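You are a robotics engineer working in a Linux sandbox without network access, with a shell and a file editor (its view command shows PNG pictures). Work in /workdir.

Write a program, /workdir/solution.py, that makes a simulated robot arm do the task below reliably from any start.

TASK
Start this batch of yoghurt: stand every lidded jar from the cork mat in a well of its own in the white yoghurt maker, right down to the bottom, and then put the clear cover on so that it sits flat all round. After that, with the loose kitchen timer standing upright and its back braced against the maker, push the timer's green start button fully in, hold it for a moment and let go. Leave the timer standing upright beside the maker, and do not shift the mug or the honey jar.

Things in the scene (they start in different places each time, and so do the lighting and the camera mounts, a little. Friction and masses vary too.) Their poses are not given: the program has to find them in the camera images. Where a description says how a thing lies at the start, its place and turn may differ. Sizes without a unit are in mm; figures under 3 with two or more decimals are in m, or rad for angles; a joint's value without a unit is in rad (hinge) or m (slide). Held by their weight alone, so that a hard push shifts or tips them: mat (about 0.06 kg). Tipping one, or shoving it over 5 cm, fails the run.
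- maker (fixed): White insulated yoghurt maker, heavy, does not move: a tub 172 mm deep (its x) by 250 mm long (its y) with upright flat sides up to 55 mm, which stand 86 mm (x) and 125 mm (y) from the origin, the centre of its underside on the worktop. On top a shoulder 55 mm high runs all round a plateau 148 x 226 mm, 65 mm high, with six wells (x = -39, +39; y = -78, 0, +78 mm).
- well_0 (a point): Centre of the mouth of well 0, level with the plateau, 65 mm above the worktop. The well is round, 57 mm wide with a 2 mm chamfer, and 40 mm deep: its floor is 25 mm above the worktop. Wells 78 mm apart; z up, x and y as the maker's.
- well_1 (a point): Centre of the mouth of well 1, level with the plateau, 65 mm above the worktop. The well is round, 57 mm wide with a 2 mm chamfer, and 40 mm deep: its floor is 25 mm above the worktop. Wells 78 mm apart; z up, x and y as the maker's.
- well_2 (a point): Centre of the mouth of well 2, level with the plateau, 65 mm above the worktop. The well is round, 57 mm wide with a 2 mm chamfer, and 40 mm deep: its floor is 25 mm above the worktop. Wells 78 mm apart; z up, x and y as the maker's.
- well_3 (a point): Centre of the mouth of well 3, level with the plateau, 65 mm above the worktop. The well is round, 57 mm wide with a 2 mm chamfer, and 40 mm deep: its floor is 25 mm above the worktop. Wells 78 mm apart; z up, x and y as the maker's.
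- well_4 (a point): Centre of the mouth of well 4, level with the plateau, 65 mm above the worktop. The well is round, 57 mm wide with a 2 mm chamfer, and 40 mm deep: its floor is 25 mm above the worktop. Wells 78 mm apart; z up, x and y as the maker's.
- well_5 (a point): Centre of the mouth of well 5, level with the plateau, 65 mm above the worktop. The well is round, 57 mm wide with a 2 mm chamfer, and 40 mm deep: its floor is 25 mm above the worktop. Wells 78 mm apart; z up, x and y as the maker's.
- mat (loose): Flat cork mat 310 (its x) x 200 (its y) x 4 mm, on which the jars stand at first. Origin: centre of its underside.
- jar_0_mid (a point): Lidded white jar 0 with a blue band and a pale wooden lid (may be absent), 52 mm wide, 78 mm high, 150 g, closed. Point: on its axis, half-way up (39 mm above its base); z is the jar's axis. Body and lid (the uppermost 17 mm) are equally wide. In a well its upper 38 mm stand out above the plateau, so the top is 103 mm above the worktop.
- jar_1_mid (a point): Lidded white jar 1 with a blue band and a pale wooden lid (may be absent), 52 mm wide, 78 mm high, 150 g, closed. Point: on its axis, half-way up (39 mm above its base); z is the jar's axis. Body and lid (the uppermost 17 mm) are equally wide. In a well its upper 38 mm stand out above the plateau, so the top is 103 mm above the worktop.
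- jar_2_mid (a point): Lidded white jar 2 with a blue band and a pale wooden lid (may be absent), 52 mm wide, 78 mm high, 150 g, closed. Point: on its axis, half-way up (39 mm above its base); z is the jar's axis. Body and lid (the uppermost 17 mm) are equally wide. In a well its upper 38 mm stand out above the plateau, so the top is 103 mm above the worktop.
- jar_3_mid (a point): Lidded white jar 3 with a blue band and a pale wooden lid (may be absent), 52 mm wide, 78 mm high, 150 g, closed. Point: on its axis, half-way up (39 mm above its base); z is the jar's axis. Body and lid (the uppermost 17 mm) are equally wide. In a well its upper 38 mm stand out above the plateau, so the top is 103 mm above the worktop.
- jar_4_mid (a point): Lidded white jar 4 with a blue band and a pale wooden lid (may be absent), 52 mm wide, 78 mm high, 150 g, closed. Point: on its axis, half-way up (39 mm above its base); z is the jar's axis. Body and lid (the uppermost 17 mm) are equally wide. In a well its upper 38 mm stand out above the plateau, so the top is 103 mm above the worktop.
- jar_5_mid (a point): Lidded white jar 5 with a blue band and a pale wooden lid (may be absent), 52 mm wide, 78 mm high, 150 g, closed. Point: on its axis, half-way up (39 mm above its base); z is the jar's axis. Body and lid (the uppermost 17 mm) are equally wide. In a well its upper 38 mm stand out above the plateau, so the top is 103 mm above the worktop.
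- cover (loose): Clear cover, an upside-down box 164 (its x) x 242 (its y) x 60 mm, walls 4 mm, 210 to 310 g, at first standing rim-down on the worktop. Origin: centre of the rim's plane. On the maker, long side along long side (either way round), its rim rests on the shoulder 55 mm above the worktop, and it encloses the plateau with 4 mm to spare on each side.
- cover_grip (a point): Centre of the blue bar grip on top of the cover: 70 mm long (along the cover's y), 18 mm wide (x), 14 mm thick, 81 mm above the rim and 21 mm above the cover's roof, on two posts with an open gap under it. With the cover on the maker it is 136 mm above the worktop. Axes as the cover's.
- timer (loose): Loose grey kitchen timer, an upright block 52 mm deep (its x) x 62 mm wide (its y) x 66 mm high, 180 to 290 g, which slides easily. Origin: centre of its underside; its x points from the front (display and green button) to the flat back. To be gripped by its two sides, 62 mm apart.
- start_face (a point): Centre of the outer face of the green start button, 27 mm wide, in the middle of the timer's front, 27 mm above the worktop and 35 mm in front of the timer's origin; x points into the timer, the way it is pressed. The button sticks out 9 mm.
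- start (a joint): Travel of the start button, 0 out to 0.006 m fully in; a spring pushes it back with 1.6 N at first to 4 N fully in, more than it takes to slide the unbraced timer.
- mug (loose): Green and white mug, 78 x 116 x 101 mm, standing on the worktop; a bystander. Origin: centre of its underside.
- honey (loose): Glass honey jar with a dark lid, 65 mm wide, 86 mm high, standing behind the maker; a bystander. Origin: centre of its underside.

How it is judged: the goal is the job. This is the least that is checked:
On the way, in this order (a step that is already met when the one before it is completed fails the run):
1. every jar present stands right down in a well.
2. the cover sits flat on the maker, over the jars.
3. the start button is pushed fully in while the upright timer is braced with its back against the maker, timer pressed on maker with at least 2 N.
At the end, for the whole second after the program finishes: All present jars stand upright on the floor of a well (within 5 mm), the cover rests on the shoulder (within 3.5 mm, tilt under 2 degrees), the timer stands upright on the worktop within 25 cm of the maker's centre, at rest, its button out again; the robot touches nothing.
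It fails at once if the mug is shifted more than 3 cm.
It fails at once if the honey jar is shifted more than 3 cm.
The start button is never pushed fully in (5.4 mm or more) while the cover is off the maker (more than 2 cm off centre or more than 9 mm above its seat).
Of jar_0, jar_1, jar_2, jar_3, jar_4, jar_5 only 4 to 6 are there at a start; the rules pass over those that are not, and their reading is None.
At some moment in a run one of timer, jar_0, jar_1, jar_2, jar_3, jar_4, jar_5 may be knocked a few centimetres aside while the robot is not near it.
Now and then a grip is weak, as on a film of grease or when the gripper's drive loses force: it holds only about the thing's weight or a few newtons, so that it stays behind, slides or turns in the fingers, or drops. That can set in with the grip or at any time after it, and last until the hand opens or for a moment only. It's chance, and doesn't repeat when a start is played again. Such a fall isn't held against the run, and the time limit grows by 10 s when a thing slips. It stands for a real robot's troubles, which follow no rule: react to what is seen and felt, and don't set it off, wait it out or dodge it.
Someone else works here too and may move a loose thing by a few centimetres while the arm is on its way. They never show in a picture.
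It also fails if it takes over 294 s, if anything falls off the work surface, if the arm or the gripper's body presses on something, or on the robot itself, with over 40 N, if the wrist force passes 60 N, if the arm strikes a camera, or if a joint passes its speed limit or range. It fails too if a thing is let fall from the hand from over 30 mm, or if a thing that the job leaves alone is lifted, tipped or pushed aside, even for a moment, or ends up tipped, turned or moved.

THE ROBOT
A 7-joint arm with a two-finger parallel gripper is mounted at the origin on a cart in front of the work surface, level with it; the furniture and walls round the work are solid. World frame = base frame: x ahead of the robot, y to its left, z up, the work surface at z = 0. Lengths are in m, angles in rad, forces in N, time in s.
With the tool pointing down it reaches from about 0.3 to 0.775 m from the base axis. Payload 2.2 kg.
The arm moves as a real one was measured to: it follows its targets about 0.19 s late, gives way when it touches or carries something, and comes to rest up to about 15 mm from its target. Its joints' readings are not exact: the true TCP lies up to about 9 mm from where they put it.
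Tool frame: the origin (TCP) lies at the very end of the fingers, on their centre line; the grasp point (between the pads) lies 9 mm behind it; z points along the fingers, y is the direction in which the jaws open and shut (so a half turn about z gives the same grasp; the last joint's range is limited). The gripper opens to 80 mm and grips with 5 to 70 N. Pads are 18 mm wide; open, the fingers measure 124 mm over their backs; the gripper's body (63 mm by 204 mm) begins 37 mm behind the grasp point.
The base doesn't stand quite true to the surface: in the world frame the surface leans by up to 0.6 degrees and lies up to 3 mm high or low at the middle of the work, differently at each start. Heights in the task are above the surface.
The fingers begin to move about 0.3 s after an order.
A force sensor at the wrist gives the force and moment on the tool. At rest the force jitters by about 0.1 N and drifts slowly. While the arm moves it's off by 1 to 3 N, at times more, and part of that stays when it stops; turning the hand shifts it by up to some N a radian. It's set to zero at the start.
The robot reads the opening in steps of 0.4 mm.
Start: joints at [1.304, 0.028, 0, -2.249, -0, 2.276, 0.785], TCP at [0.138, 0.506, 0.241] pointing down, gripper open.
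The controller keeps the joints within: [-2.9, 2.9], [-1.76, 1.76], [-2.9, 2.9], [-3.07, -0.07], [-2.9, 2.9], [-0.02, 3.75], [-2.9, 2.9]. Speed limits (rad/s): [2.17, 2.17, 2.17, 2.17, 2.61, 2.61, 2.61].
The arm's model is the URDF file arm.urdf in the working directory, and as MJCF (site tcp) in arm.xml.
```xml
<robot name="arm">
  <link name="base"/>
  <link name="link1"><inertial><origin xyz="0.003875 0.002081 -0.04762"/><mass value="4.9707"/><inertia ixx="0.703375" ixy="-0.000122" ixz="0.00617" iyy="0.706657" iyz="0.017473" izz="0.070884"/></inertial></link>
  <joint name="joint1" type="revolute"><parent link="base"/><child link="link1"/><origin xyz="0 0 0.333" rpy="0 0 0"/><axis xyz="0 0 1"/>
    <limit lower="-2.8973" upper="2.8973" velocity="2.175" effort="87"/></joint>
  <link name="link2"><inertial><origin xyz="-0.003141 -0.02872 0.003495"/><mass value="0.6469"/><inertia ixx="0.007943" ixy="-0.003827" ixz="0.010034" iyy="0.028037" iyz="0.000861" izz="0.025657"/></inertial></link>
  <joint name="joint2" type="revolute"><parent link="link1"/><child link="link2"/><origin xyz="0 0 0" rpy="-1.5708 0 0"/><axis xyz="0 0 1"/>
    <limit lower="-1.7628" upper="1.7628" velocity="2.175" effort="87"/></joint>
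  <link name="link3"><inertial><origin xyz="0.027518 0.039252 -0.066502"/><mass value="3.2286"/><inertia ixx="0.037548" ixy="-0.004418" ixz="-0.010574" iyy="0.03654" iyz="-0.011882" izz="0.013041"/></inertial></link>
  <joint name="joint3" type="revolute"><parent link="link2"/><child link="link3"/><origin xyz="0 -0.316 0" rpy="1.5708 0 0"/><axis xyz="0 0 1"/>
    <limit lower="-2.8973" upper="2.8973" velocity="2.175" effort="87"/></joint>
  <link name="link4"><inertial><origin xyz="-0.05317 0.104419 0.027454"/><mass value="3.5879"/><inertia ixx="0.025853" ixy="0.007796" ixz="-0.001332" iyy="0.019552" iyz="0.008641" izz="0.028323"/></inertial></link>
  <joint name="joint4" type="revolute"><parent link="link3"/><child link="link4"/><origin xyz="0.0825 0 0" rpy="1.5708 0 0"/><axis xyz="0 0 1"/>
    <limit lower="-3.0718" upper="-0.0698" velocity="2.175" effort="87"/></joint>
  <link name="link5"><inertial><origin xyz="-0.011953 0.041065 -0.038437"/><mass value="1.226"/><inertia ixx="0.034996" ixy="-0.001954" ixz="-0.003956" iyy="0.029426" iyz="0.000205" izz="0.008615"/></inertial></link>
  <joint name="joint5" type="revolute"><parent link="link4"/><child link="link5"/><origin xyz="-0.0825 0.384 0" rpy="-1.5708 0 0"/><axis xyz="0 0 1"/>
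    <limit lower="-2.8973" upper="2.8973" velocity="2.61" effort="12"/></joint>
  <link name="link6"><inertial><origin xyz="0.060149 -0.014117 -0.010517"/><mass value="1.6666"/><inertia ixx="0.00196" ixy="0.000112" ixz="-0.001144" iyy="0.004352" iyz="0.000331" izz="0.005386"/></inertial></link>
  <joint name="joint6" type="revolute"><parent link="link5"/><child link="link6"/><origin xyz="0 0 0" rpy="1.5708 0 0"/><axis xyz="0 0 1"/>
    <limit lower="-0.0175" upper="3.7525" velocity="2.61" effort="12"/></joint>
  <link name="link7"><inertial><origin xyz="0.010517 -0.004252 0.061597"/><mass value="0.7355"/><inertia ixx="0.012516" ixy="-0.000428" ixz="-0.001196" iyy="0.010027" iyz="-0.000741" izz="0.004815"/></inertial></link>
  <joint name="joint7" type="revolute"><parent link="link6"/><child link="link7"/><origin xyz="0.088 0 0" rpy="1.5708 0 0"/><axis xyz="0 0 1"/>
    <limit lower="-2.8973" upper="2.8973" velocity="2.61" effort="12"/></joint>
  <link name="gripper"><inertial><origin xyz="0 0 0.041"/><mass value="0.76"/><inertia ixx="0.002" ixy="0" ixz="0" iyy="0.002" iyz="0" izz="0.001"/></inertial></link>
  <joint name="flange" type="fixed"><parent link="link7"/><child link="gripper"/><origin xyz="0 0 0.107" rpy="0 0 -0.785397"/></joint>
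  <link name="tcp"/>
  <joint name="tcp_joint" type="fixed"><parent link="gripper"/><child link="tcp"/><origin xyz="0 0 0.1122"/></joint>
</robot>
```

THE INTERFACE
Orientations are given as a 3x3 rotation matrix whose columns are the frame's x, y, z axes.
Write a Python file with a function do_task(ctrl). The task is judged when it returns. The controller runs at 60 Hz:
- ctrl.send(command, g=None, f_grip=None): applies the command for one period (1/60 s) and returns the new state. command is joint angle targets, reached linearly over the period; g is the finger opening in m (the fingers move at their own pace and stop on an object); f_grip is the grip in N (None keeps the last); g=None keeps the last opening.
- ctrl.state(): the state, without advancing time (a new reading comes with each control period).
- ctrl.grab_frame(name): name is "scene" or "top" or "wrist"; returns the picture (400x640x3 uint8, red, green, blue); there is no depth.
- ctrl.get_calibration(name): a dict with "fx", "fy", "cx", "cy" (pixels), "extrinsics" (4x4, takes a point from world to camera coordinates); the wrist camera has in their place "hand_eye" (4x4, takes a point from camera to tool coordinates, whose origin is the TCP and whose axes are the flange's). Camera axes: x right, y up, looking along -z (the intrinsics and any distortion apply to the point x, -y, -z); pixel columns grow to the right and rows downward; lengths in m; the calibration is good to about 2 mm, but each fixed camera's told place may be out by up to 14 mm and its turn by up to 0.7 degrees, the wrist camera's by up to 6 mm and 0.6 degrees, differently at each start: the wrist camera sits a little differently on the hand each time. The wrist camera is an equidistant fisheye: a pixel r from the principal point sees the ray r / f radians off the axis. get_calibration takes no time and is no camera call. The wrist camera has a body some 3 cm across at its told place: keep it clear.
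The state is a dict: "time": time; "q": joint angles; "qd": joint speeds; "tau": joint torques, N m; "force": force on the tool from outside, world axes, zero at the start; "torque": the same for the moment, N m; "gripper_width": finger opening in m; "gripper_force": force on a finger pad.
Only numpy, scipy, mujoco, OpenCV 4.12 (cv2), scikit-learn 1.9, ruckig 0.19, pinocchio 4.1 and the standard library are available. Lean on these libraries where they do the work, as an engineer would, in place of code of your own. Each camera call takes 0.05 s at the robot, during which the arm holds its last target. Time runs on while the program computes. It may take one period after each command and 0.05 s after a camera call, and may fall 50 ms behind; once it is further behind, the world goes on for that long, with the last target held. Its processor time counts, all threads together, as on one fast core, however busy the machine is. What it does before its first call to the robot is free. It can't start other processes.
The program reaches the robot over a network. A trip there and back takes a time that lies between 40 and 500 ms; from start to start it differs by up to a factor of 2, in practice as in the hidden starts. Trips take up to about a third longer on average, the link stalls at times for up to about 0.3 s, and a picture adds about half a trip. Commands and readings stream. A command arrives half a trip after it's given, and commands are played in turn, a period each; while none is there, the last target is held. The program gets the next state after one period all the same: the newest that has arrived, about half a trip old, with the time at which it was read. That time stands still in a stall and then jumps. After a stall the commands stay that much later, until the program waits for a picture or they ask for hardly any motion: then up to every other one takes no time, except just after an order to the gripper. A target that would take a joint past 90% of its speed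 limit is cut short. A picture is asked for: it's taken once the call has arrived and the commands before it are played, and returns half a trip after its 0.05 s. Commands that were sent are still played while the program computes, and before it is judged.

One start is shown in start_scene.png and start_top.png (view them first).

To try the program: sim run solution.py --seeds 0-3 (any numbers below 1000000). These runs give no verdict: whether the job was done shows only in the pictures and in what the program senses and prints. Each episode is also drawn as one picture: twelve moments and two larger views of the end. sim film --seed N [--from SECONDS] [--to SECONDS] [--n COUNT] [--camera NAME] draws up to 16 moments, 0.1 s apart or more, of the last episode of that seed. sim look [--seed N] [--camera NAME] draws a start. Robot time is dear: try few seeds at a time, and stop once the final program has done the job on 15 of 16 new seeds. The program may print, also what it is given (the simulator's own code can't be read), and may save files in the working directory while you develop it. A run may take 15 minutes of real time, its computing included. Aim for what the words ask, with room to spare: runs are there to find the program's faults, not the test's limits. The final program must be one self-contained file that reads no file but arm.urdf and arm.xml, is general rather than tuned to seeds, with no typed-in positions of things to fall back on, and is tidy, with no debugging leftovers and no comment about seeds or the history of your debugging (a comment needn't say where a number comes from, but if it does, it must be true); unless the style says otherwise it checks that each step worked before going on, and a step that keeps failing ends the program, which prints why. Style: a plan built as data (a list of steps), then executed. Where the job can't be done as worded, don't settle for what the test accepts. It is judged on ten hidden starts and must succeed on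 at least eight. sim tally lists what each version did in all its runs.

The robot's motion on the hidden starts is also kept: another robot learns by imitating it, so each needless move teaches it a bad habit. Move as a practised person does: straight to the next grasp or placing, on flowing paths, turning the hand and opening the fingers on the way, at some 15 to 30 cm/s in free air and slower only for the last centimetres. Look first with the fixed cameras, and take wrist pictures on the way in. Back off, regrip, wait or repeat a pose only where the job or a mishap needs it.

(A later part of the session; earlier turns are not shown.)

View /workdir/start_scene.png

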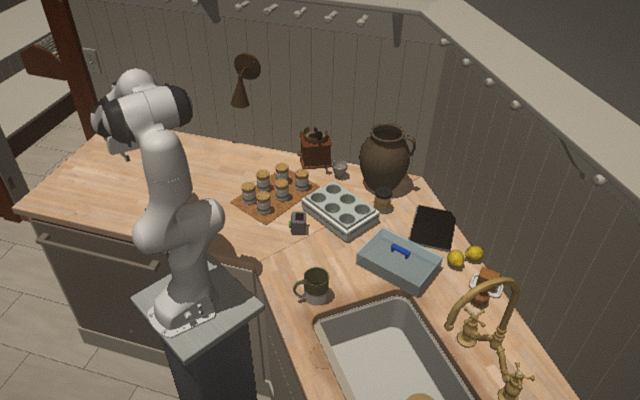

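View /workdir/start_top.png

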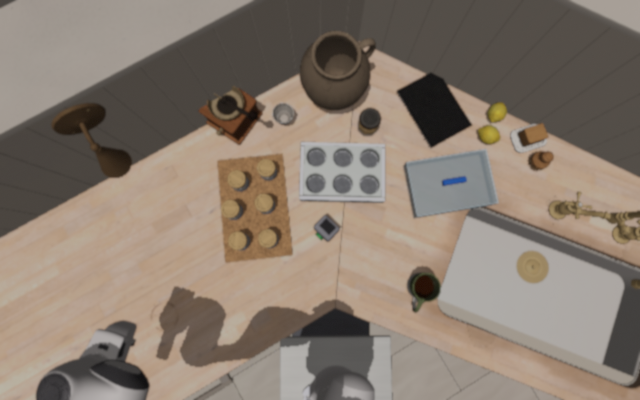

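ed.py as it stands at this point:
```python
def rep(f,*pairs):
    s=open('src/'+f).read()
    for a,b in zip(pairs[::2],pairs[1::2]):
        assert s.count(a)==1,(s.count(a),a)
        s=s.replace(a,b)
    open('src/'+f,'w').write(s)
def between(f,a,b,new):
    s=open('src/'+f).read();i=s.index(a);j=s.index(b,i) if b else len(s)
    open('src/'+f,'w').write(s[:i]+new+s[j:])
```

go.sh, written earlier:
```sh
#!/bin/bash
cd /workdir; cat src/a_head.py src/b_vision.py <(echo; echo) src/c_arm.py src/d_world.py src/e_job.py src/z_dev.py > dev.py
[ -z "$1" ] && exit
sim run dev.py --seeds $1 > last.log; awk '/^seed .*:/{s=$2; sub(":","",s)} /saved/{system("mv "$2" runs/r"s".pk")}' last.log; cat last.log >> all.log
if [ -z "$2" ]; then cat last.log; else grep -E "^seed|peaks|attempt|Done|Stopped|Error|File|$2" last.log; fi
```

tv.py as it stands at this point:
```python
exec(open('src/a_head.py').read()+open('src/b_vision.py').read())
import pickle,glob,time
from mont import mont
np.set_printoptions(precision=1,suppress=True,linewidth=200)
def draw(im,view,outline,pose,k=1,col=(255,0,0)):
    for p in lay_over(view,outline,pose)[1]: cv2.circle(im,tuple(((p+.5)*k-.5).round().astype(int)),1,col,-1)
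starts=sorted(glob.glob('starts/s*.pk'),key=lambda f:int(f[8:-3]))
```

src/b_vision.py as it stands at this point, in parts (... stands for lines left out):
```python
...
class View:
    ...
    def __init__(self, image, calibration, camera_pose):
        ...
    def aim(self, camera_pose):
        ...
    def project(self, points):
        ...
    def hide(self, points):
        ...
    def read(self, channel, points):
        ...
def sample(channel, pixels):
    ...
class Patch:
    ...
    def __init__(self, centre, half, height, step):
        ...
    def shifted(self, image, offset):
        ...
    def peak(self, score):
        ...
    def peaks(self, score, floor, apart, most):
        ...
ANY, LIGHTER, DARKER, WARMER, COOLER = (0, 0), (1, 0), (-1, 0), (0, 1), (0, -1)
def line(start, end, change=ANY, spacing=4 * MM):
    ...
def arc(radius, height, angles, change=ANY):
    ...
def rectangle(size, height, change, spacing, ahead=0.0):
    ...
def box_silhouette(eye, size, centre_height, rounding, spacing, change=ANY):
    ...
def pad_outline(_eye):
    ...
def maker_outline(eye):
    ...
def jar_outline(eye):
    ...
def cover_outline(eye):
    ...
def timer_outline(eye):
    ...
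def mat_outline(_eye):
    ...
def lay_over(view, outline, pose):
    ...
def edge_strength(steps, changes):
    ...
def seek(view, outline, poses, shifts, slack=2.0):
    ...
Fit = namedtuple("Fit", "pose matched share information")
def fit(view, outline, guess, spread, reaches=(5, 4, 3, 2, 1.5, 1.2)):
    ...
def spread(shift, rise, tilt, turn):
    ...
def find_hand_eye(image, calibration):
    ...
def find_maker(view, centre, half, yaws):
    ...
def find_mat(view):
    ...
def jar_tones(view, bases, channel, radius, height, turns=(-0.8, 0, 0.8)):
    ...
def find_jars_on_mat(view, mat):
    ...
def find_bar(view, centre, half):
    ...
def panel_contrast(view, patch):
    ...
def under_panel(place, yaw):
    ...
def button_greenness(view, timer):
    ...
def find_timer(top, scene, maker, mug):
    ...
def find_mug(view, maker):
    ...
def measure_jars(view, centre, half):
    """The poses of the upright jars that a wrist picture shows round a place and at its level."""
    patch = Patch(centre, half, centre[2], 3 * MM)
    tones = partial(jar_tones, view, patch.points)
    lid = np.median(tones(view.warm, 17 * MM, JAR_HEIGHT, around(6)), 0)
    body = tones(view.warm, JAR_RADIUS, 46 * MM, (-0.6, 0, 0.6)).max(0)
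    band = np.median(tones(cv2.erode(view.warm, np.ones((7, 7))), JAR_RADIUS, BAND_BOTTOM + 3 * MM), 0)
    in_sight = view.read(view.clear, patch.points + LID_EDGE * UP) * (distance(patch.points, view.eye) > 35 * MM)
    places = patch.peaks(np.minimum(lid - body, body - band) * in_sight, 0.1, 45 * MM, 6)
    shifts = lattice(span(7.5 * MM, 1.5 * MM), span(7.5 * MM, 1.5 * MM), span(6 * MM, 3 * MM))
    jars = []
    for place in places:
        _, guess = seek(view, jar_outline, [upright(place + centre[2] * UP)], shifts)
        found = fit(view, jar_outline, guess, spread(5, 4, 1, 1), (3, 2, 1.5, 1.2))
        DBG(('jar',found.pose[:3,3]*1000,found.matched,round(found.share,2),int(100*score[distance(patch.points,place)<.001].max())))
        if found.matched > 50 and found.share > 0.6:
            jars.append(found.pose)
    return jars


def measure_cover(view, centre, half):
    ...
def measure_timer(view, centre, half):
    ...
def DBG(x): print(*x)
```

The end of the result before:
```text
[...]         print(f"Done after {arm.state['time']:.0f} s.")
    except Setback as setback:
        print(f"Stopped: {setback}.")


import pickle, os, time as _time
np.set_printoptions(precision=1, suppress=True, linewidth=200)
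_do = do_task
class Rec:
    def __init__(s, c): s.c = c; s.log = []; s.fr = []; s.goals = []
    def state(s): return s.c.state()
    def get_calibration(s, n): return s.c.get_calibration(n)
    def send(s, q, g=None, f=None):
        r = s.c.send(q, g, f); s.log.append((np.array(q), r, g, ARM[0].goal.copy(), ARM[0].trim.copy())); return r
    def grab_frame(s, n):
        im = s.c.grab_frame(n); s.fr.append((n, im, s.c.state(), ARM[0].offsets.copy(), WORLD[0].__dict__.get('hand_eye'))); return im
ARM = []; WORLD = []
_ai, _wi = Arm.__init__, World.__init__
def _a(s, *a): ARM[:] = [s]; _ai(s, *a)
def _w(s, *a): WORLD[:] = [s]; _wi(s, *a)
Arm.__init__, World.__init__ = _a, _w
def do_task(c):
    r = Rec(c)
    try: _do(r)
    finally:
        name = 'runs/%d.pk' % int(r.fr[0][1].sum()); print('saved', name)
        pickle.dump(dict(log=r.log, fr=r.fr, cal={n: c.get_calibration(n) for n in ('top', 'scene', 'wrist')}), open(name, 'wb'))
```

```bash
cd /workdir && python -c "
from ed import *
rep('b_vision.py',',int(100*score[distance(patch.points,place)<.001].max())))','))')
" && ./go.sh 14,23,32,7
```

```text
seed 14: ran (67.13 s, 0.59 s of it while the program computed)
  peaks (forces smoothed over 0.04 s; joint_speed as a share of its limit): {'wrist_N': 9.53, 'joint_speed': 0.69}; upsets: ['jar_4 knocked at 45.9 s']
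  printed:
    late/early 0.015 True 0.015 True
    0.4 Step(action='load_jar', arguments=(5,))
    jar [513.4 352.2   8. ] 130 0.98
    jar [599.7 245.   10.1] 129 0.98
    jar [513.3 351.6   8. ] 126 0.95
    jar [599.6 244.5  10.2] 122 0.92
    grasp [-0.5  0.5 54.3] 0.05135 39.89258060697466 [-0.4  0.1  0.1]
    5.8 s, load_jar, attempt 1: it slipped from the fingers
    5.8 Step(action='load_jar', arguments=(5,))
    jar [627.1 325.9  10.2] 130 0.98
    jar [603.  229.6  10.2] 120 0.91
    grasp [-0.6 -0.1 54.2] 0.05135 40.00004589557648 [-0.1  0.2  0.3]
    8.8 s, load_jar, attempt 2: it slipped from the fingers
    8.8 Step(action='load_jar', arguments=(5,))
    jar [627.7 325.7  10.4] 129 0.98
    jar [606.7 219.   10.8] 126 0.96
    jar [526.9 270.4   4.4] 6 0.09
    12.6 s, load_jar, attempt 3: the fingers closed to 51 mm, not 52 mm
    12.6 Step(action='load_jar', arguments=(5,))
    jar [627.2 325.2  10.1] 122 0.97
    jar [604.  217.1  13.6] 126 0.95
    jar [517.1 249.9  13.1] 18 0.17
    grasp [-0.8  0.3 54. ] 0.05135 39.964367151260376 [0.  0.1 0.1]
    held [ 4.  -0.5  3.   9.6 22.8 -0. ] [ 3.2 -0.5 56.9] 107 0.96
    maker [  7.5 -25.4   7.2 -12.2 -28.4   7.4] 270 0.9
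      kf [602.2 -21.2  -0.1  -2.8  -2.7 143.4] [ 1.9  6.3  6.1 -6.3  6.6 -6.7  0.3]
    lower [ 0.6 -0.   0.6  0.4  1.6  1.4] [-1.   0.2  2.8]
    18.5 Step(action='load_jar', arguments=(0,))
    jar [618.4 327.7   2.7] 113 0.86
    jar [703.6 324.1   3.9] 17 0.14
    grasp [ 0.5 -0.5 54.3] 0.05135 39.99943435192108 [0.  0.  0.2]
    held [ 0.5 -0.1  0.4  3.1 -8.8  0. ] [ 1.  -0.1 54.7] 101 0.93
    maker [ -1.2  -0.3  -0.9 -11.5  -1.    0.7] 222 0.74
      kf [602.7 -19.4  -0.   -3.7  -3.3 139. ] [ 1.8  7.8  7.6 -3.7 12.9 -6.   1.7]
    lower [ 0.3 -0.2 -0.6  0.4 -0.6 -0.1] [-2.6  0.7  5. ]
    28.4 Step(action='load_jar', arguments=(1,))
    jar [504.1 356.9   2.3] 106 0.8
    jar [503.9 357.2   2.5] 117 0.89
    jar [523.9 318.3   4. ] 16 0.12
    grasp [ 0.4 -0.5 54.2] 0.05135 39.9988979101181 [-0.  -0.2  0. ]
    held [ 0.3 -0.1  0.2  0.8 -5.2 -0. ] [ 0.7 -0.1 54.3] 107 0.98
    maker [-0.3  0.5 -0.3  0.5  4.   1.4] 140 0.73
      kf [602.2 -20.1  -0.5  -3.7  -2.8 138.2] [ 1.7  7.5  6.2 -5.2 13.8 -5.2  0.9]
    lower [ 0.   0.   0.2  0.1 -0.4 -0.6] [-1.5  0.2  3.2]
    37.2 Step(action='load_jar', arguments=(2,))
    jar [376.  297.    1.3] 119 0.9
    jar [373.1 384.5   1.3] 14 0.11
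    jar [442.4 290.    3.4] 14 0.11
    grasp [ 0.3 -0.4 53.2] 0.05135 39.999074935913086 [-0.1 -0.3  0.4]
    held [ 0.5 -0.1 -0.3  0.8 -5.8  0. ] [ 0.9 -0.1 52.9] 103 0.95
    maker [ 0.4 -1.9 -2.1 -9.5  2.2 -0. ] 63 0.66
      kf [603.9 -21.4  -0.6  -5.6  -4.7 136.7] [ 1.4  9.5  5.3 -2.8 11.7 -2.5  2.8]
    lower [ 0.5  0.2  0.6  0.2 -1.1 -1.5] [-1.6  0.1  3.3]
    44.8 Step(action='check_mat', arguments=())
    47.0 Step(action='put_cover_on', arguments=())
    cover [ 610.  -346.4   -0.7] [-0.3 -0.4 -6. ] 131 0.9
    grasp [-0.3 -0.1 72.6] 0.017775 39.995511174201965 [ 0.2 -0.1 -0.1]
    held [ 3.9  0.4 -0.5 -5.6 -1.8 -0.2] [ 3.7  0.4 72.1] 85 0.99
    lower [ 0.5  0.3 -0.8  0.3 -0.8 -3.3] [-1.3 -0.   2. ]
    cover [604.4 -21.5  53.3] [-0.4 -0.4  7.8] 128 1.0
    seat [ 0.8 -0.4 -1.1 -1.3 -2.9 -0.1]
    54.3 Step(action='brace_timer', arguments=())
    timer move [ 404.2  126.8   42.  1570.8 -244.3    0. ] 0.015 True
    timer [405.8 123.   -2.9] -90.9 [(0.58, -0.46), (0.94, 0.55)]
    timer move [ 405.6  126.3   39.  1555.8 -244.3    0. ] 0.015 True
    grasp [ 6.9 -0.9 41.1] 0.06162 39.99232470989227 [ 0.3 -0.2 -0.7]
    held [ 0.7  0.2 -0.2 -0.6 11.8  4.4] [ 7.6  0.2 40.9] 65 0.87
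    timer down [-0.4  0.5 -0.   5.4 16.4 -0.7] [-7.8 -0.5  3.9]
    61.6 Step(action='press_start', arguments=())
    timer [384.5 -35.6  -0.2] 9.2 [(0.11, 0.0), (0.12, -0.01)]
    62.9 s, press_start, attempt 1: the timer is not seen
    62.9 Step(action='press_start', arguments=())
    timer [422.5  14.8  -6.9] -172.8 [(0.22, -0.54), (0.26, 0.6)]
    63.7 s, press_start, attempt 2: the timer is not seen
    63.7 Step(action='press_start', arguments=())
    timer [422.5  15.5  -7. ] -172.7 [(0.24, -0.55), (0.3, 0.59)]
    64.4 s, press_start, attempt 3: the timer is not seen
    64.4 Step(action='press_start', arguments=())
    timer [420.3  14.4  -5.1] -172.4 [(0.24, -0.54), (0.28, 0.58)]
    65.0 s, press_start, attempt 4: the timer is not seen
    65.0 Step(action='press_start', arguments=())
    timer [426.2  12.5  -7.6] -171.3 [(0.23, -0.55), (0.27, 0.6)]
    65.7 s, press_start, attempt 5: the timer is not seen
    Stopped: press_start keeps failing.
    saved runs/69405685.pk
seed 23: ran (74.76 s, 1.03 s of it while the program computed)
  peaks (forces smoothed over 0.04 s; joint_speed as a share of its limit): {'wrist_N': 16.75, 'joint_speed': 0.57}; upsets: ['cover was moved 27 mm at 6.5 s', 'jar_4 knocked at 35.3 s']
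  printed:
    late/early 0.015 True 0.01 True
    0.5 Step(action='load_jar', arguments=(3,))
    jar [612.5 217.2  12.5] 131 0.99
    jar [476.9 171.1   9.6] 124 0.94
    jar [546.6 129.7  12.1] 130 0.98
    grasp [-0.1 -0.4 53.5] 0.05135 39.933104573283345 [-0.6  0.7  0.4]
    held [  1.1   0.9   1.1 -10.6 -16.4  -0. ] [ 1.   0.9 54.6] 92 0.84
    maker [  0.6  -7.9   9.1 -23.6 -23.5  53. ] 292 0.87
      kf [ 665.2  -63.6    0.7   -3.5   -1.6 -128.9] [-1.2  9.3  4.8 -7.4  8.  -5.5  1.5]
    lower [ 1.4  0.1 -0.1  0.5 -3.4  1.4] [-1.9  1.6  2.3]
    9.9 Step(action='load_jar', arguments=(4,))
    jar [604.8 217.8   3.1] 126 0.95
    jar [688.9 305.6  14.8] 12 0.11
    grasp [ 0.5  0.1 54.5] 0.05135 39.995850920677185 [-1.3  0.7  0.3]
    held [ 0.5 -0.1  0.3  0.1 -5.7  0. ] [ 1.  -0.1 54.8] 104 0.94
    maker [ 0.9 -0.7 -0.3 -1.2 -0.4  0.3] 258 0.83
      kf [ 667.1  -64.1    1.2   -4.3   -2.  -137.4] [-1.7 10.   4.6 -5.2 10.8 -3.8  6.9]
    lower [-0.1 -0.2  0.   1.1 -0.5  0.4] [-5.1  1.1  3.9]
    17.9 Step(action='load_jar', arguments=(5,))
    jar [528.  253.6   3.7] 132 1.0
    jar [468.8 174.    4.6] 125 0.95
    grasp [ 0.4 -0.9 52.7] 0.05135 39.99975085258484 [-1.2  0.7  0.9]
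    held [ 0.5 -0.2  1.  -0.1 -7.  -0. ] [ 0.9 -0.2 53.7] 103 0.95
    maker [ 0.  -0.4 -0.1 -0.5  0.3 -0.9] 243 0.84
      kf [ 667.9  -64.5    1.4   -4.6   -3.1 -138.5] [-1.4 10.9  3.8 -3.2 11.3 -3.2  7.1]
    lower [ 1.3  0.2 -0.  -1.8 -1.  -3.1] [-1.6  0.8  2.4]
    26.0 Step(action='load_jar', arguments=(0,))
    jar [529.4 253.8   3.9] 124 0.94
    grasp [ 0.5 -0.9 53.4] 0.05135 39.99971151351929 [-1.2  0.6  0.8]
    held [ 0.4 -0.2  0.6 -0.1 -7.6 -0. ] [ 0.9 -0.2 53.9] 105 0.97
    maker [-0.1  0.6  0.1 -0.7  1.3  2.5] 214 0.82
      kf [ 667.6  -67.4    1.7   -4.8   -3.  -143.4] [-0.8 10.2 -2.1 -3.6 15.2 -3.4  6.2]
    lower [ 1.2 -0.1  0.  -0.5 -2.3 -2.1] [-1.4  1.2  2.9]
    34.0 Step(action='load_jar', arguments=(1,))
    jar [443.9 324.2   3.8] 131 0.99
    jar [395.9 226.6   1.7] 125 0.95
    grasp [ 0.5 -0.7 52.5] 0.05135 40.00066101551056 [-1.2  0.5  0.8]
    held [ 0.4 -0.  -1.2 -0.8 -4.4  0. ] [ 0.9 -0.  51.3] 101 0.95
    maker [-0.2 -0.8  0.   2.3 -0.2 -0.9] 155 0.82
      kf [ 668.8  -64.9    2.3   -4.9   -3.9 -137.9] [-1.2 10.9  3.  -0.9 12.4 -4.   6.2]
    lower [ 1.3  0.1 -0.6 -1.4 -1.9 -2.9] [-1.7  1.   2.7]
    42.9 Step(action='load_jar', arguments=(2,))
    jar [443.6 327.    3.7] 118 0.89
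    grasp [ 0.2 -0.5 53.9] 0.05135 39.99909281730652 [-0.9  0.5  0.6]
    held [ 0.3 -0.1  1.1 -1.  -4.1 -0. ] [ 0.5 -0.1 55. ] 102 0.94
    maker [ 0.   0.5  0.1 -0.7  1.8 -0.5] 74 0.81
      kf [ 668.1  -65.8    1.8   -5.2   -3.2 -140.1] [-1.3 10.6  1.6 -2.5 12.5 -3.8  6.9]
    lower [ 0.1  0.1 -0.9 -1.1  0.2 -1.6] [-2.1  1.2  3.3]
    51.5 Step(action='check_mat', arguments=())
    53.6 Step(action='put_cover_on', arguments=())
    cover [ 524.7 -262.6    1.3] [-0.1 -0.1 76.6] 142 0.96
    cover [ 524.9 -262.8    1.3] [-0.3 -0.  76.6] 128 1.0
    grasp [-0.2  1.2 71.9] 0.017775 39.998416900634766 [-1.4  0.7  0. ]
    held [-0.2 -0.2 -0.4 -0.1 -1.7 -0.8] [-0.4 -0.2 71.5] 80 1.0
    lower [ 1.2 -0.6 -0.8 -1.1 -0.1 -7. ] [-1.4  0.2  2.1]
    cover [670.1 -67.   55.7] [-0.5 -0.5 -8.2] 125 1.0
    seat [ 2.2 -1.6 -1.1 -3.1 -5.  -2.6]
    62.0 Step(action='brace_timer', arguments=())
    timer move [ 451.5 -113.4   42.   261.8  244.3    0. ] 0.015 True
    timer [ 458.3 -113.3    1.8] 5.3 [(1.0, 0.18), (0.5, -0.16)]
    timer move [ 455.3 -113.7   43.8   93.   244.3    0. ] 0.015 True
    grasp [-7.7  1.2 40.2] 0.06162 39.98881995677948 [-0.9 -1.3  0.6]
    held [ 0.2  0.3  0.  -7.6 -0.1  0.3] [-7.5  0.3 40.2] 120 0.98
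    timer down [-0.5 -0.   0.1 -1.4 10.8 -4.1] [-5.8 -0.3  3.2]
    67.9 Step(action='press_start', arguments=())
    timer [ 545.7 -108.5    2. ] -8.0 [(0.54, -0.02), (0.82, 0.54)]
    press gap 3.257685086637263 0.06022786549387347
    press 11.699841850014899 5.166786426523525 [  8.4  -0.4  -0.5  -0.6 -15.1   0.6]
    73.0 Step(action='check_timer', arguments=())
    timer [ 547.6 -108.9    0.9] -8.0 [(0.61, -0.04), (0.98, 0.59)]
    Done after 73 s.
    saved runs/75077967.pk
seed 32: ran (97.43 s, 1.1 s of it while the program computed)
  peaks (forces smoothed over 0.04 s; joint_speed as a share of its limit): {'wrist_N': 11.99, 'joint_speed': 0.57}; upsets: ['jar_4 knocked at 24.9 s']
  printed:
    late/early 0.015 False 0.015 False
    0.3 Step(action='load_jar', arguments=(4,))
    jar [438.4 264.4  10. ] 125 0.95
    jar [392.1 332.5   9.6] 106 0.8
    grasp [-0.4 -0.2 53.3] 0.05135 39.91647496121004 [-0.2 -0.2  0.4]
    held [-0.2  0.8  1.1 -9.3 11.4  0. ] [-0.7  0.8 54.4] 105 0.97
    maker [ 14.   -9.8   7.3 -11.7 -16.5  13.1] 228 0.89
      kf [568.8  26.7   1.3  -2.6  -0.4 -54. ] [ 0.4  7.   3.3 -5.3  5.2 -1.6  0.4]
    lower [ 0.8  0.1 -0.5  0.4 -1.3 -2.4] [-0.6  0.   2.2]
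    8.6 Step(action='load_jar', arguments=(5,))
    jar [568.5 437.3   4.6] 101 0.91
    jar [567.8 323.4   5.1] 126 0.95
    jar [467.  372.9   4.8] 118 0.94
    jar [670.6 379.1   2.5] 28 0.21
    grasp [-0.2 -0.5 54.2] 0.05135 39.994622468948364 [-0.3 -0.5  0.7]
    held [ 0.4  0.1  0.  -2.5 -4.6 -0. ] [ 0.2  0.1 54.2] 107 0.99
    maker [ 0.9 -0.6  0.2 -3.  -2.9  0.1] 189 0.86
      kf [570.1  28.1   1.7  -1.9  -1.6 -59.7] [ 0.9  8.2  4.  -2.5  8.7 -0.9  4.2]
    lower [ 1.1  0.2 -0.1 -0.6 -0.2 -3.4] [-0.8  0.   3.2]
    15.7 Step(action='load_jar', arguments=(0,))
    jar [387.5 333.7   5.6] 124 0.94
    jar [467.9 376.    3.6] 100 0.76
    grasp [-0.9 -0.5 52.9] 0.05135 39.99107301235199 [-0.2 -0.3  0.2]
    held [-0.4  0.1  1.5 -2.1  8.3  0. ] [-1.3  0.1 54.4] 106 0.98
    maker [-0.1  0.4 -0.2 -0.9 -1.1  1.5] 187 0.89
      kf [570.7  27.6   1.7  -1.8  -2.6 -61.6] [ 0.7  9.1  2.8 -1.3 10.4 -0.6  4. ]
    lower [ 0.7 -0.5 -1.  -1.9  0.6 -4. ] [-1.1 -0.1  3.4]
    23.7 Step(action='load_jar', arguments=(1,))
    jar [570.4 439.2   6.2] 122 0.98
    jar [468.3 375.8   5.5] 125 0.95
    grasp [-0.1 -0.5 54.1] 0.05135 39.99206006526947 [-0.2 -0.2  0.3]
    held [-0.6  0.2  1.1 -1.6  9.1  0. ] [-0.7  0.2 55.2] 107 0.99
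    maker [ 0.3 -0.2  0.1  1.2 -2.3 -0.1] 239 0.9
      kf [570.9  28.1   1.8  -1.8  -2.6 -60.6] [ 0.8  9.2  3.7 -0.8 10.8 -0.7  3.7]
    lower [ 1.5  0.2 -0.9 -0.5  4.5 -3.2] [-1.4 -0.3  3.4]
    32.4 Step(action='load_jar', arguments=(2,))
    jar [570.3 439.6   6.1] 121 0.92
    grasp [-0.5 -0.1 54.9] 0.05135 39.997544288635254 [-0.3  0.1  0.2]
    held [ -2.1   0.1   2.   -1.3 -24.7   0. ] [-2.6  0.1 56.9] 98 0.89
    maker [ 0.1  0.5 -0.   2.5 -2.1 -0.6] 148 0.83
      kf [570.2  28.1   1.4  -1.8  -2.6 -60.9] [ 1.   9.1  3.5 -1.9 10.8 -1.2  3.9]
    lower [ 1.3  0.6 -1.5  0.8  2.7 -1. ] [-1.1  0.3  3. ]
    40.2 Step(action='check_mat', arguments=())
    42.9 Step(action='put_cover_on', arguments=())
    cover [ 588.  -346.8  -10.4] [-0.5  0.   4.2] 126 0.93
    grasp [ 0.2 -0.8 72.5] 0.01738 39.99626546338732 [0.2 0.  0.3]
    held [-0.7  0.4 -2.8 -9.2  0.3  0.8] [-0.6  0.4 69.7] 64 0.91
    lower [ 0.3 -0.4 -7.3  0.4  0.  -1.5] [ 0.1 -0.5 -1.3]
    cover [567.2  28.5  50.8] [-0.2  2.2 -3.7] 114 0.9
    seat [-2.9  0.3 -5.5 -0.9 40.6 -2.9]
    50.5 s, put_cover_on, attempt 1: the cover does not sit flat
    50.5 Step(action='put_cover_on', arguments=())
    cover [570.8  26.8  44.7] [-0.3 -0.3 -3.6] 121 0.95
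    grasp [ 0.5 -0.5 71.5] 0.016985 39.98134876758556 [-0.3 -0.3  2. ]
    held [ -0.4   0.5  -2.5 -10.1   2.3   0.8] [ 0.1  0.5 69. ] 65 0.94
    lower [ 0.3 -0.2 -7.1 -0.8  0.  -2. ] [-0.1 -1.5 -0.9]
    cover [567.1  28.5  50.8] [-0.2  2.2 -3.6] 113 0.9
    seat [-3.   0.3 -5.5 -0.9 40.4 -2. ]
    57.2 s, put_cover_on, attempt 2: the cover does not sit flat
    57.2 Step(action='put_cover_on', arguments=())
    cover [570.5  23.1  44.8] [-0.3 -0.3 -3.6] 116 0.87
    grasp [ 0.5 -0.5 71.5] 0.016985 39.9847381962644 [-0.3 -0.2  2. ]
    held [ -1.6   0.1   0.9  -5.  -25.2   4.1] [-1.1  0.1 72.4] 63 0.82
    lower [ 0.2  1.9 -3.2  2.4  1.4 -4.6] [-1.3  1.3  1.5]
    cover [567.3  30.4  55.7] [-2.6  2.3 -3.7] 112 0.89
    seat [ -2.8   2.2  -0.6 -41.5  43.8  -3.3]
    63.8 s, put_cover_on, attempt 3: the cover does not sit flat
    63.8 Step(action='put_cover_on', arguments=())
    cover [568.7  28.4  53.2] [-1.2  1.2 -2.9] 96 0.73
    grasp [-1.3 -1.6 70.4] 0.01738 39.98919188976288 [-0.4 -0.3  1. ]
    held [  0.8   0.2   0.2  -0.6  -0.2 -11.3] [-0.5  0.2 70.6] 48 0.65
    lower [ 0.4  0.4 -3.3  0.4  0.6 -2.5] [-1.3  0.2  2.1]
    cover [567.4  30.4  55.7] [-2.5  2.3 -4.9] 113 0.91
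    seat [ -2.7   2.2  -0.7 -39.8  43.8 -24.1]
    70.5 s, put_cover_on, attempt 4: the cover does not sit flat
    70.5 Step(action='put_cover_on', arguments=())
    cover [567.5  26.5  55. ] [-2.1  2.1 -4.7] 113 0.84
    grasp [-2.3 -2.6 70.2] 0.01738 39.99577760696411 [-0.5 -0.1  0.6]
    held [ -1.7   0.6   2.7 -11.   -7.    2.1] [-4.   0.6 72.9] 67 0.89
    lower [ 0.3  2.1 -3.2  2.5  1.8 -3.9] [-0.9  1.1  1.9]
    cover [569.7  34.8  51.5] [-0.2  0.6 -2.4] 82 0.65
    seat [-0.4  6.6 -4.8 -2.2 12.6 19.9]
    77.0 Step(action='brace_timer', arguments=())
    timer move [ 450.3 -175.3   49.   261.8    0.     0. ] 0.015 False
    timer [ 465.8 -170.1   -0.4] 102.3 [(0.99, 0.24), (0.51, -0.14)]
    timer move [ 453.6 -172.7   48.5  215.2    0.     0. ] 0.015 False
    grasp [11.9  0.2 48.7] 0.051745 39.98779892921448 [-0.7  0.4  0.7]
    held [ 0.2  0.3 -1.1 -0.5 -3.3  2.3] [12.   0.3 47.7] 129 0.98
    timer down [-0.7 -0.4 -0.4  5.4  5.3 -6.7] [-1.2  1.   1.9]
    84.0 Step(action='brace_timer', arguments=())
    timer move [369.4 -20.3  38.5 -67.6 349.1   0. ] 0.015 True
    timer [368.7 -19.1   0. ] -3.8 [(0.66, -0.02), (1.0, 0.07)]
    timer move [368.8 -19.5  38.  -65.8 349.1   0. ] 0.015 True
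    grasp [-10.5   0.8  35.2] 0.06162 39.99686121940613 [-0.5  0.4 -1.9]
    held [ -0.8  -0.4  -3.2   6.9 -60.8  10.1] [-11.3  -0.4  31.9] 89 0.83
    timer down [-5.6  0.5  2.3 14.9  8.3 -3.7] [-5.1 -1.   4.4]
    90.5 Step(action='press_start', arguments=())
    timer [452.7 -25.    2.4] -3.6 [(0.51, -0.0), (0.81, 0.63)]
    press gap 2.1031286620945 -0.09493803722090711
    press 10.444676816400131 6.030025207411272 [  8.2   0.6  -1.1   5.4 -20.8  -0.1]
    95.7 Step(action='check_timer', arguments=())
    timer [453.6 -24.5   1.3] -3.2 [(0.61, -0.02), (0.96, 0.59)]
    Done after 96 s.
    saved runs/79418499.pk
seed 7: ran (75.05 s, 0.68 s of it while the program computed)
  peaks (forces smoothed over 0.04 s; joint_speed as a share of its limit): {'wrist_N': 15.38, 'joint_speed': 0.69}; upsets: ['jar_1 knocked at 29.2 s']
  printed:
    late/early 0.015 True 0.015 True
    0.5 Step(action='load_jar', arguments=(4,))
    jar [357.5 370.   11.2] 124 0.94
    jar [408.7 304.5  11.9] 121 0.92
    grasp [-0.7 -0.3 53.3] 0.05135 39.91361749358475 [-0.3 -0.1  0.4]
    held [  0.7   0.7  -0.1 -11.    5.2   0. ] [-0.1  0.7 53.2] 100 0.93
    maker [ 11.   -3.6   6.9  -3.7 -25.3  15.9] 213 0.81
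      kf [538.7  89.9   0.6  -1.   -1.8 -81.6] [-0.   7.1  1.3 -6.3  2.8 -4.6  0.4]
    lower [-0.1 -0.3  5.3 -0.1  0.2 -0.2] [-2.7  0.3  4.2]
    8.1 s, load_jar, attempt 1: the jar caught on the well's rim
    8.1 Step(action='load_jar', arguments=(4,))
    held [-0.1 -0.7  4.6  5.1 -4.6  0. ] [-0.1  0.  57.8] 108 0.98
    maker [ 0.2 -0.7 -0.2 -2.  -2.4 -1.2] 250 0.84
      kf [538.2  90.3   0.4  -1.1  -1.9 -81.1] [ 0.6  6.8  1.9 -7.1  3.3 -5.1  0.2]
    lower [ 1.7  0.5  0.7 -0.6 -0.7 -4.5] [-1.4  0.4  3.7]
    11.1 Step(action='load_jar', arguments=(5,))
    jar [556.2 401.7   7.1] 129 0.98
    jar [437.8 407.3   6.2] 127 0.96
    grasp [ 0.1 -0.6 53. ] 0.05135 39.99316871166229 [-0.5  0.1  0.2]
    15.2 s, load_jar, attempt 1: it slipped from the fingers
    15.2 Step(action='load_jar', arguments=(5,))
    jar [545.9 400.5   6.7] 105 0.8
    jar [499.4 471.4   4.3] 84 0.75
    jar [437.4 407.7   6.1] 130 0.98
    19.2 s, load_jar, attempt 2: the fingers closed to 51 mm, not 52 mm
    19.2 Step(action='load_jar', arguments=(5,))
    jar [437.4 407.5   5.9] 129 0.98
    jar [541.1 401.2   7. ] 126 0.95
    grasp [-0.1 -0.7 54.5] 0.05135 39.98798131942749 [-0.4  0.2  0. ]
    held [ 1.1  0.1 -0.  -5.9 -6.9 -0. ] [ 0.9  0.1 54.4] 107 0.99
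    maker [ 1.8 -0.3  1.   0.2 -3.7 -0.5] 182 0.84
      kf [539.6  92.7   0.5   3.   -2.6 -95.7] [ 0.7  9.2  2.7 -3.9 10.6 -3.7  8.6]
    lower [-0.5 -0.   0.3 -1.   1.  -0.7] [-2.   0.3  3.6]
    25.3 Step(action='load_jar', arguments=(0,))
    jar [351.7 369.2   6.3] 126 0.95
    jar [436.6 411.8   4.4] 110 0.83
    jar [391.1 348.5   7.8] 22 0.17
    grasp [-0.7 -0.5 53.5] 0.05135 39.99962389469147 [-0.3 -0.4  0.5]
    held [ 0.3 -0.1  0.5 -2.1  4.   0. ] [-0.4 -0.1 54. ] 106 0.98
    maker [-0.6  0.1 -0.4 -1.  -0.5  0.7] 176 0.84
      kf [539.9  92.1   0.2   4.2  -2.4 -99.4] [ 0.8 10.7  0.7 -2.5 11.  -3.2 10.1]
    lower [ 1.2 -0.1 -0.5 -0.4  0.9 -2.8] [-1.2 -0.1  3.2]
    33.1 Step(action='load_jar', arguments=(1,))
    jar [437.9 411.5   6.3] 119 0.9
    jar [500.8 474.6   4.9] 105 0.81
    grasp [-0.4 -0.2 54. ] 0.05135 39.998520612716675 [-0.3 -0.2  0.2]
    held [ 0.1  0.   0.1 -1.8  5.7  0. ] [-0.3  0.  54.2] 107 0.99
    maker [-0.2 -0.1  0.2 -0.9 -1.   0.1] 231 0.86
      kf [540.   92.5   0.5   4.5  -2.1 -98.4] [ 0.6 10.6  1.3 -1.8 11.1 -3.6  9.5]
    lower [ 1.3 -0.  -0.1 -1.3  1.7 -1.1] [-1.3 -1.3  3.5]
    40.9 Step(action='load_jar', arguments=(2,))
    jar [501.1 475.    7.3] 120 0.91
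    grasp [-0.5 -0.  54.5] 0.05135 39.99993860721588 [-0.  -0.5 -0.1]
    held [-0.2 -0.1 -0.1  0.6  7.4 -0. ] [-0.7 -0.1 54.5] 106 0.98
    maker [ 0.   0.3  0.4  1.2 -0.9 -0.3] 150 0.81
      kf [539.5  92.9   0.4   5.3  -1.6 -98. ] [ 0.5 10.2  1.9 -2.8 12.2 -3.4  8.8]
    lower [ 1.2  0.4  0.3 -1.5  3.7 -1.4] [-1.1 -0.7  2.9]
    49.0 Step(action='check_mat', arguments=())
    51.8 Step(action='put_cover_on', arguments=())
    cover [ 584.1 -339.9   -4.4] [ 0.2 -0.1  6.6] 127 1.0
    grasp [ 0.  -0.5 72.1] 0.017775 39.99971330165863 [-0.3  0.5 -0. ]
    held [ 0.4 -0.  -0.5 -0.9 -1.  -3.1] [ 0.4 -0.  71.7] 74 0.99
    lower [ 0.8  0.2 -0.9  0.9  2.1 -5. ] [-1.5 -0.2  2.5]
    cover [540.5  93.   54.2] [ 0.3 -0.2 -5.6] 124 0.99
    seat [ 1.1  0.4 -1.2  0.4 -1.8  1. ]
    59.5 Step(action='brace_timer', arguments=())
    timer move [ 518.2 -123.2   42.  2094.4  244.3    0. ] 0.015 True
    timer [ 515.7 -120.7   -2.2] 123.2 [(1.0, 0.14), (0.49, -0.16)]
    timer move [ 517.  -123.4   39.8 2150.9  244.3    0. ] 0.015 True
    grasp [-8.5  0.8 41.6] 0.06162 39.97223675251007 [-0.2  0.2  0.2]
    held [ 2.2  0.2  0.2 -4.7 -1.5  4.7] [-6.3  0.2 41.7] 122 0.98
    timer down [ -1.7  -0.7   0.3 -10.   16.7  -3.9] [-6.9 -0.8  2.3]
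    68.2 Step(action='press_start', arguments=())
    timer [421.1  44.1  -1.2] -5.5 [(0.54, -0.03), (0.96, 0.62)]
    press gap 1.1043782347945896 0.07641505518693884
    press 10.006924336169835 6.044711093670796 [ 7.1 -0.8 -0.6  3.4 -9.6  0.6]
    73.3 Step(action='check_timer', arguments=())
    timer [420.5  43.9  -0.3] -5.6 [(0.61, 0.0), (0.93, 0.58)]
    Done after 74 s.
    saved runs/70988417.pk
seed 7 drawn, picture: /workdir/pics/film_47_7.png
seed 14 drawn, picture: /workdir/pics/film_47_14.png
seed 23 drawn, picture: /workdir/pics/film_47_23.png
seed 32 drawn, picture: /workdir/pics/film_47_32.png
4 run
```

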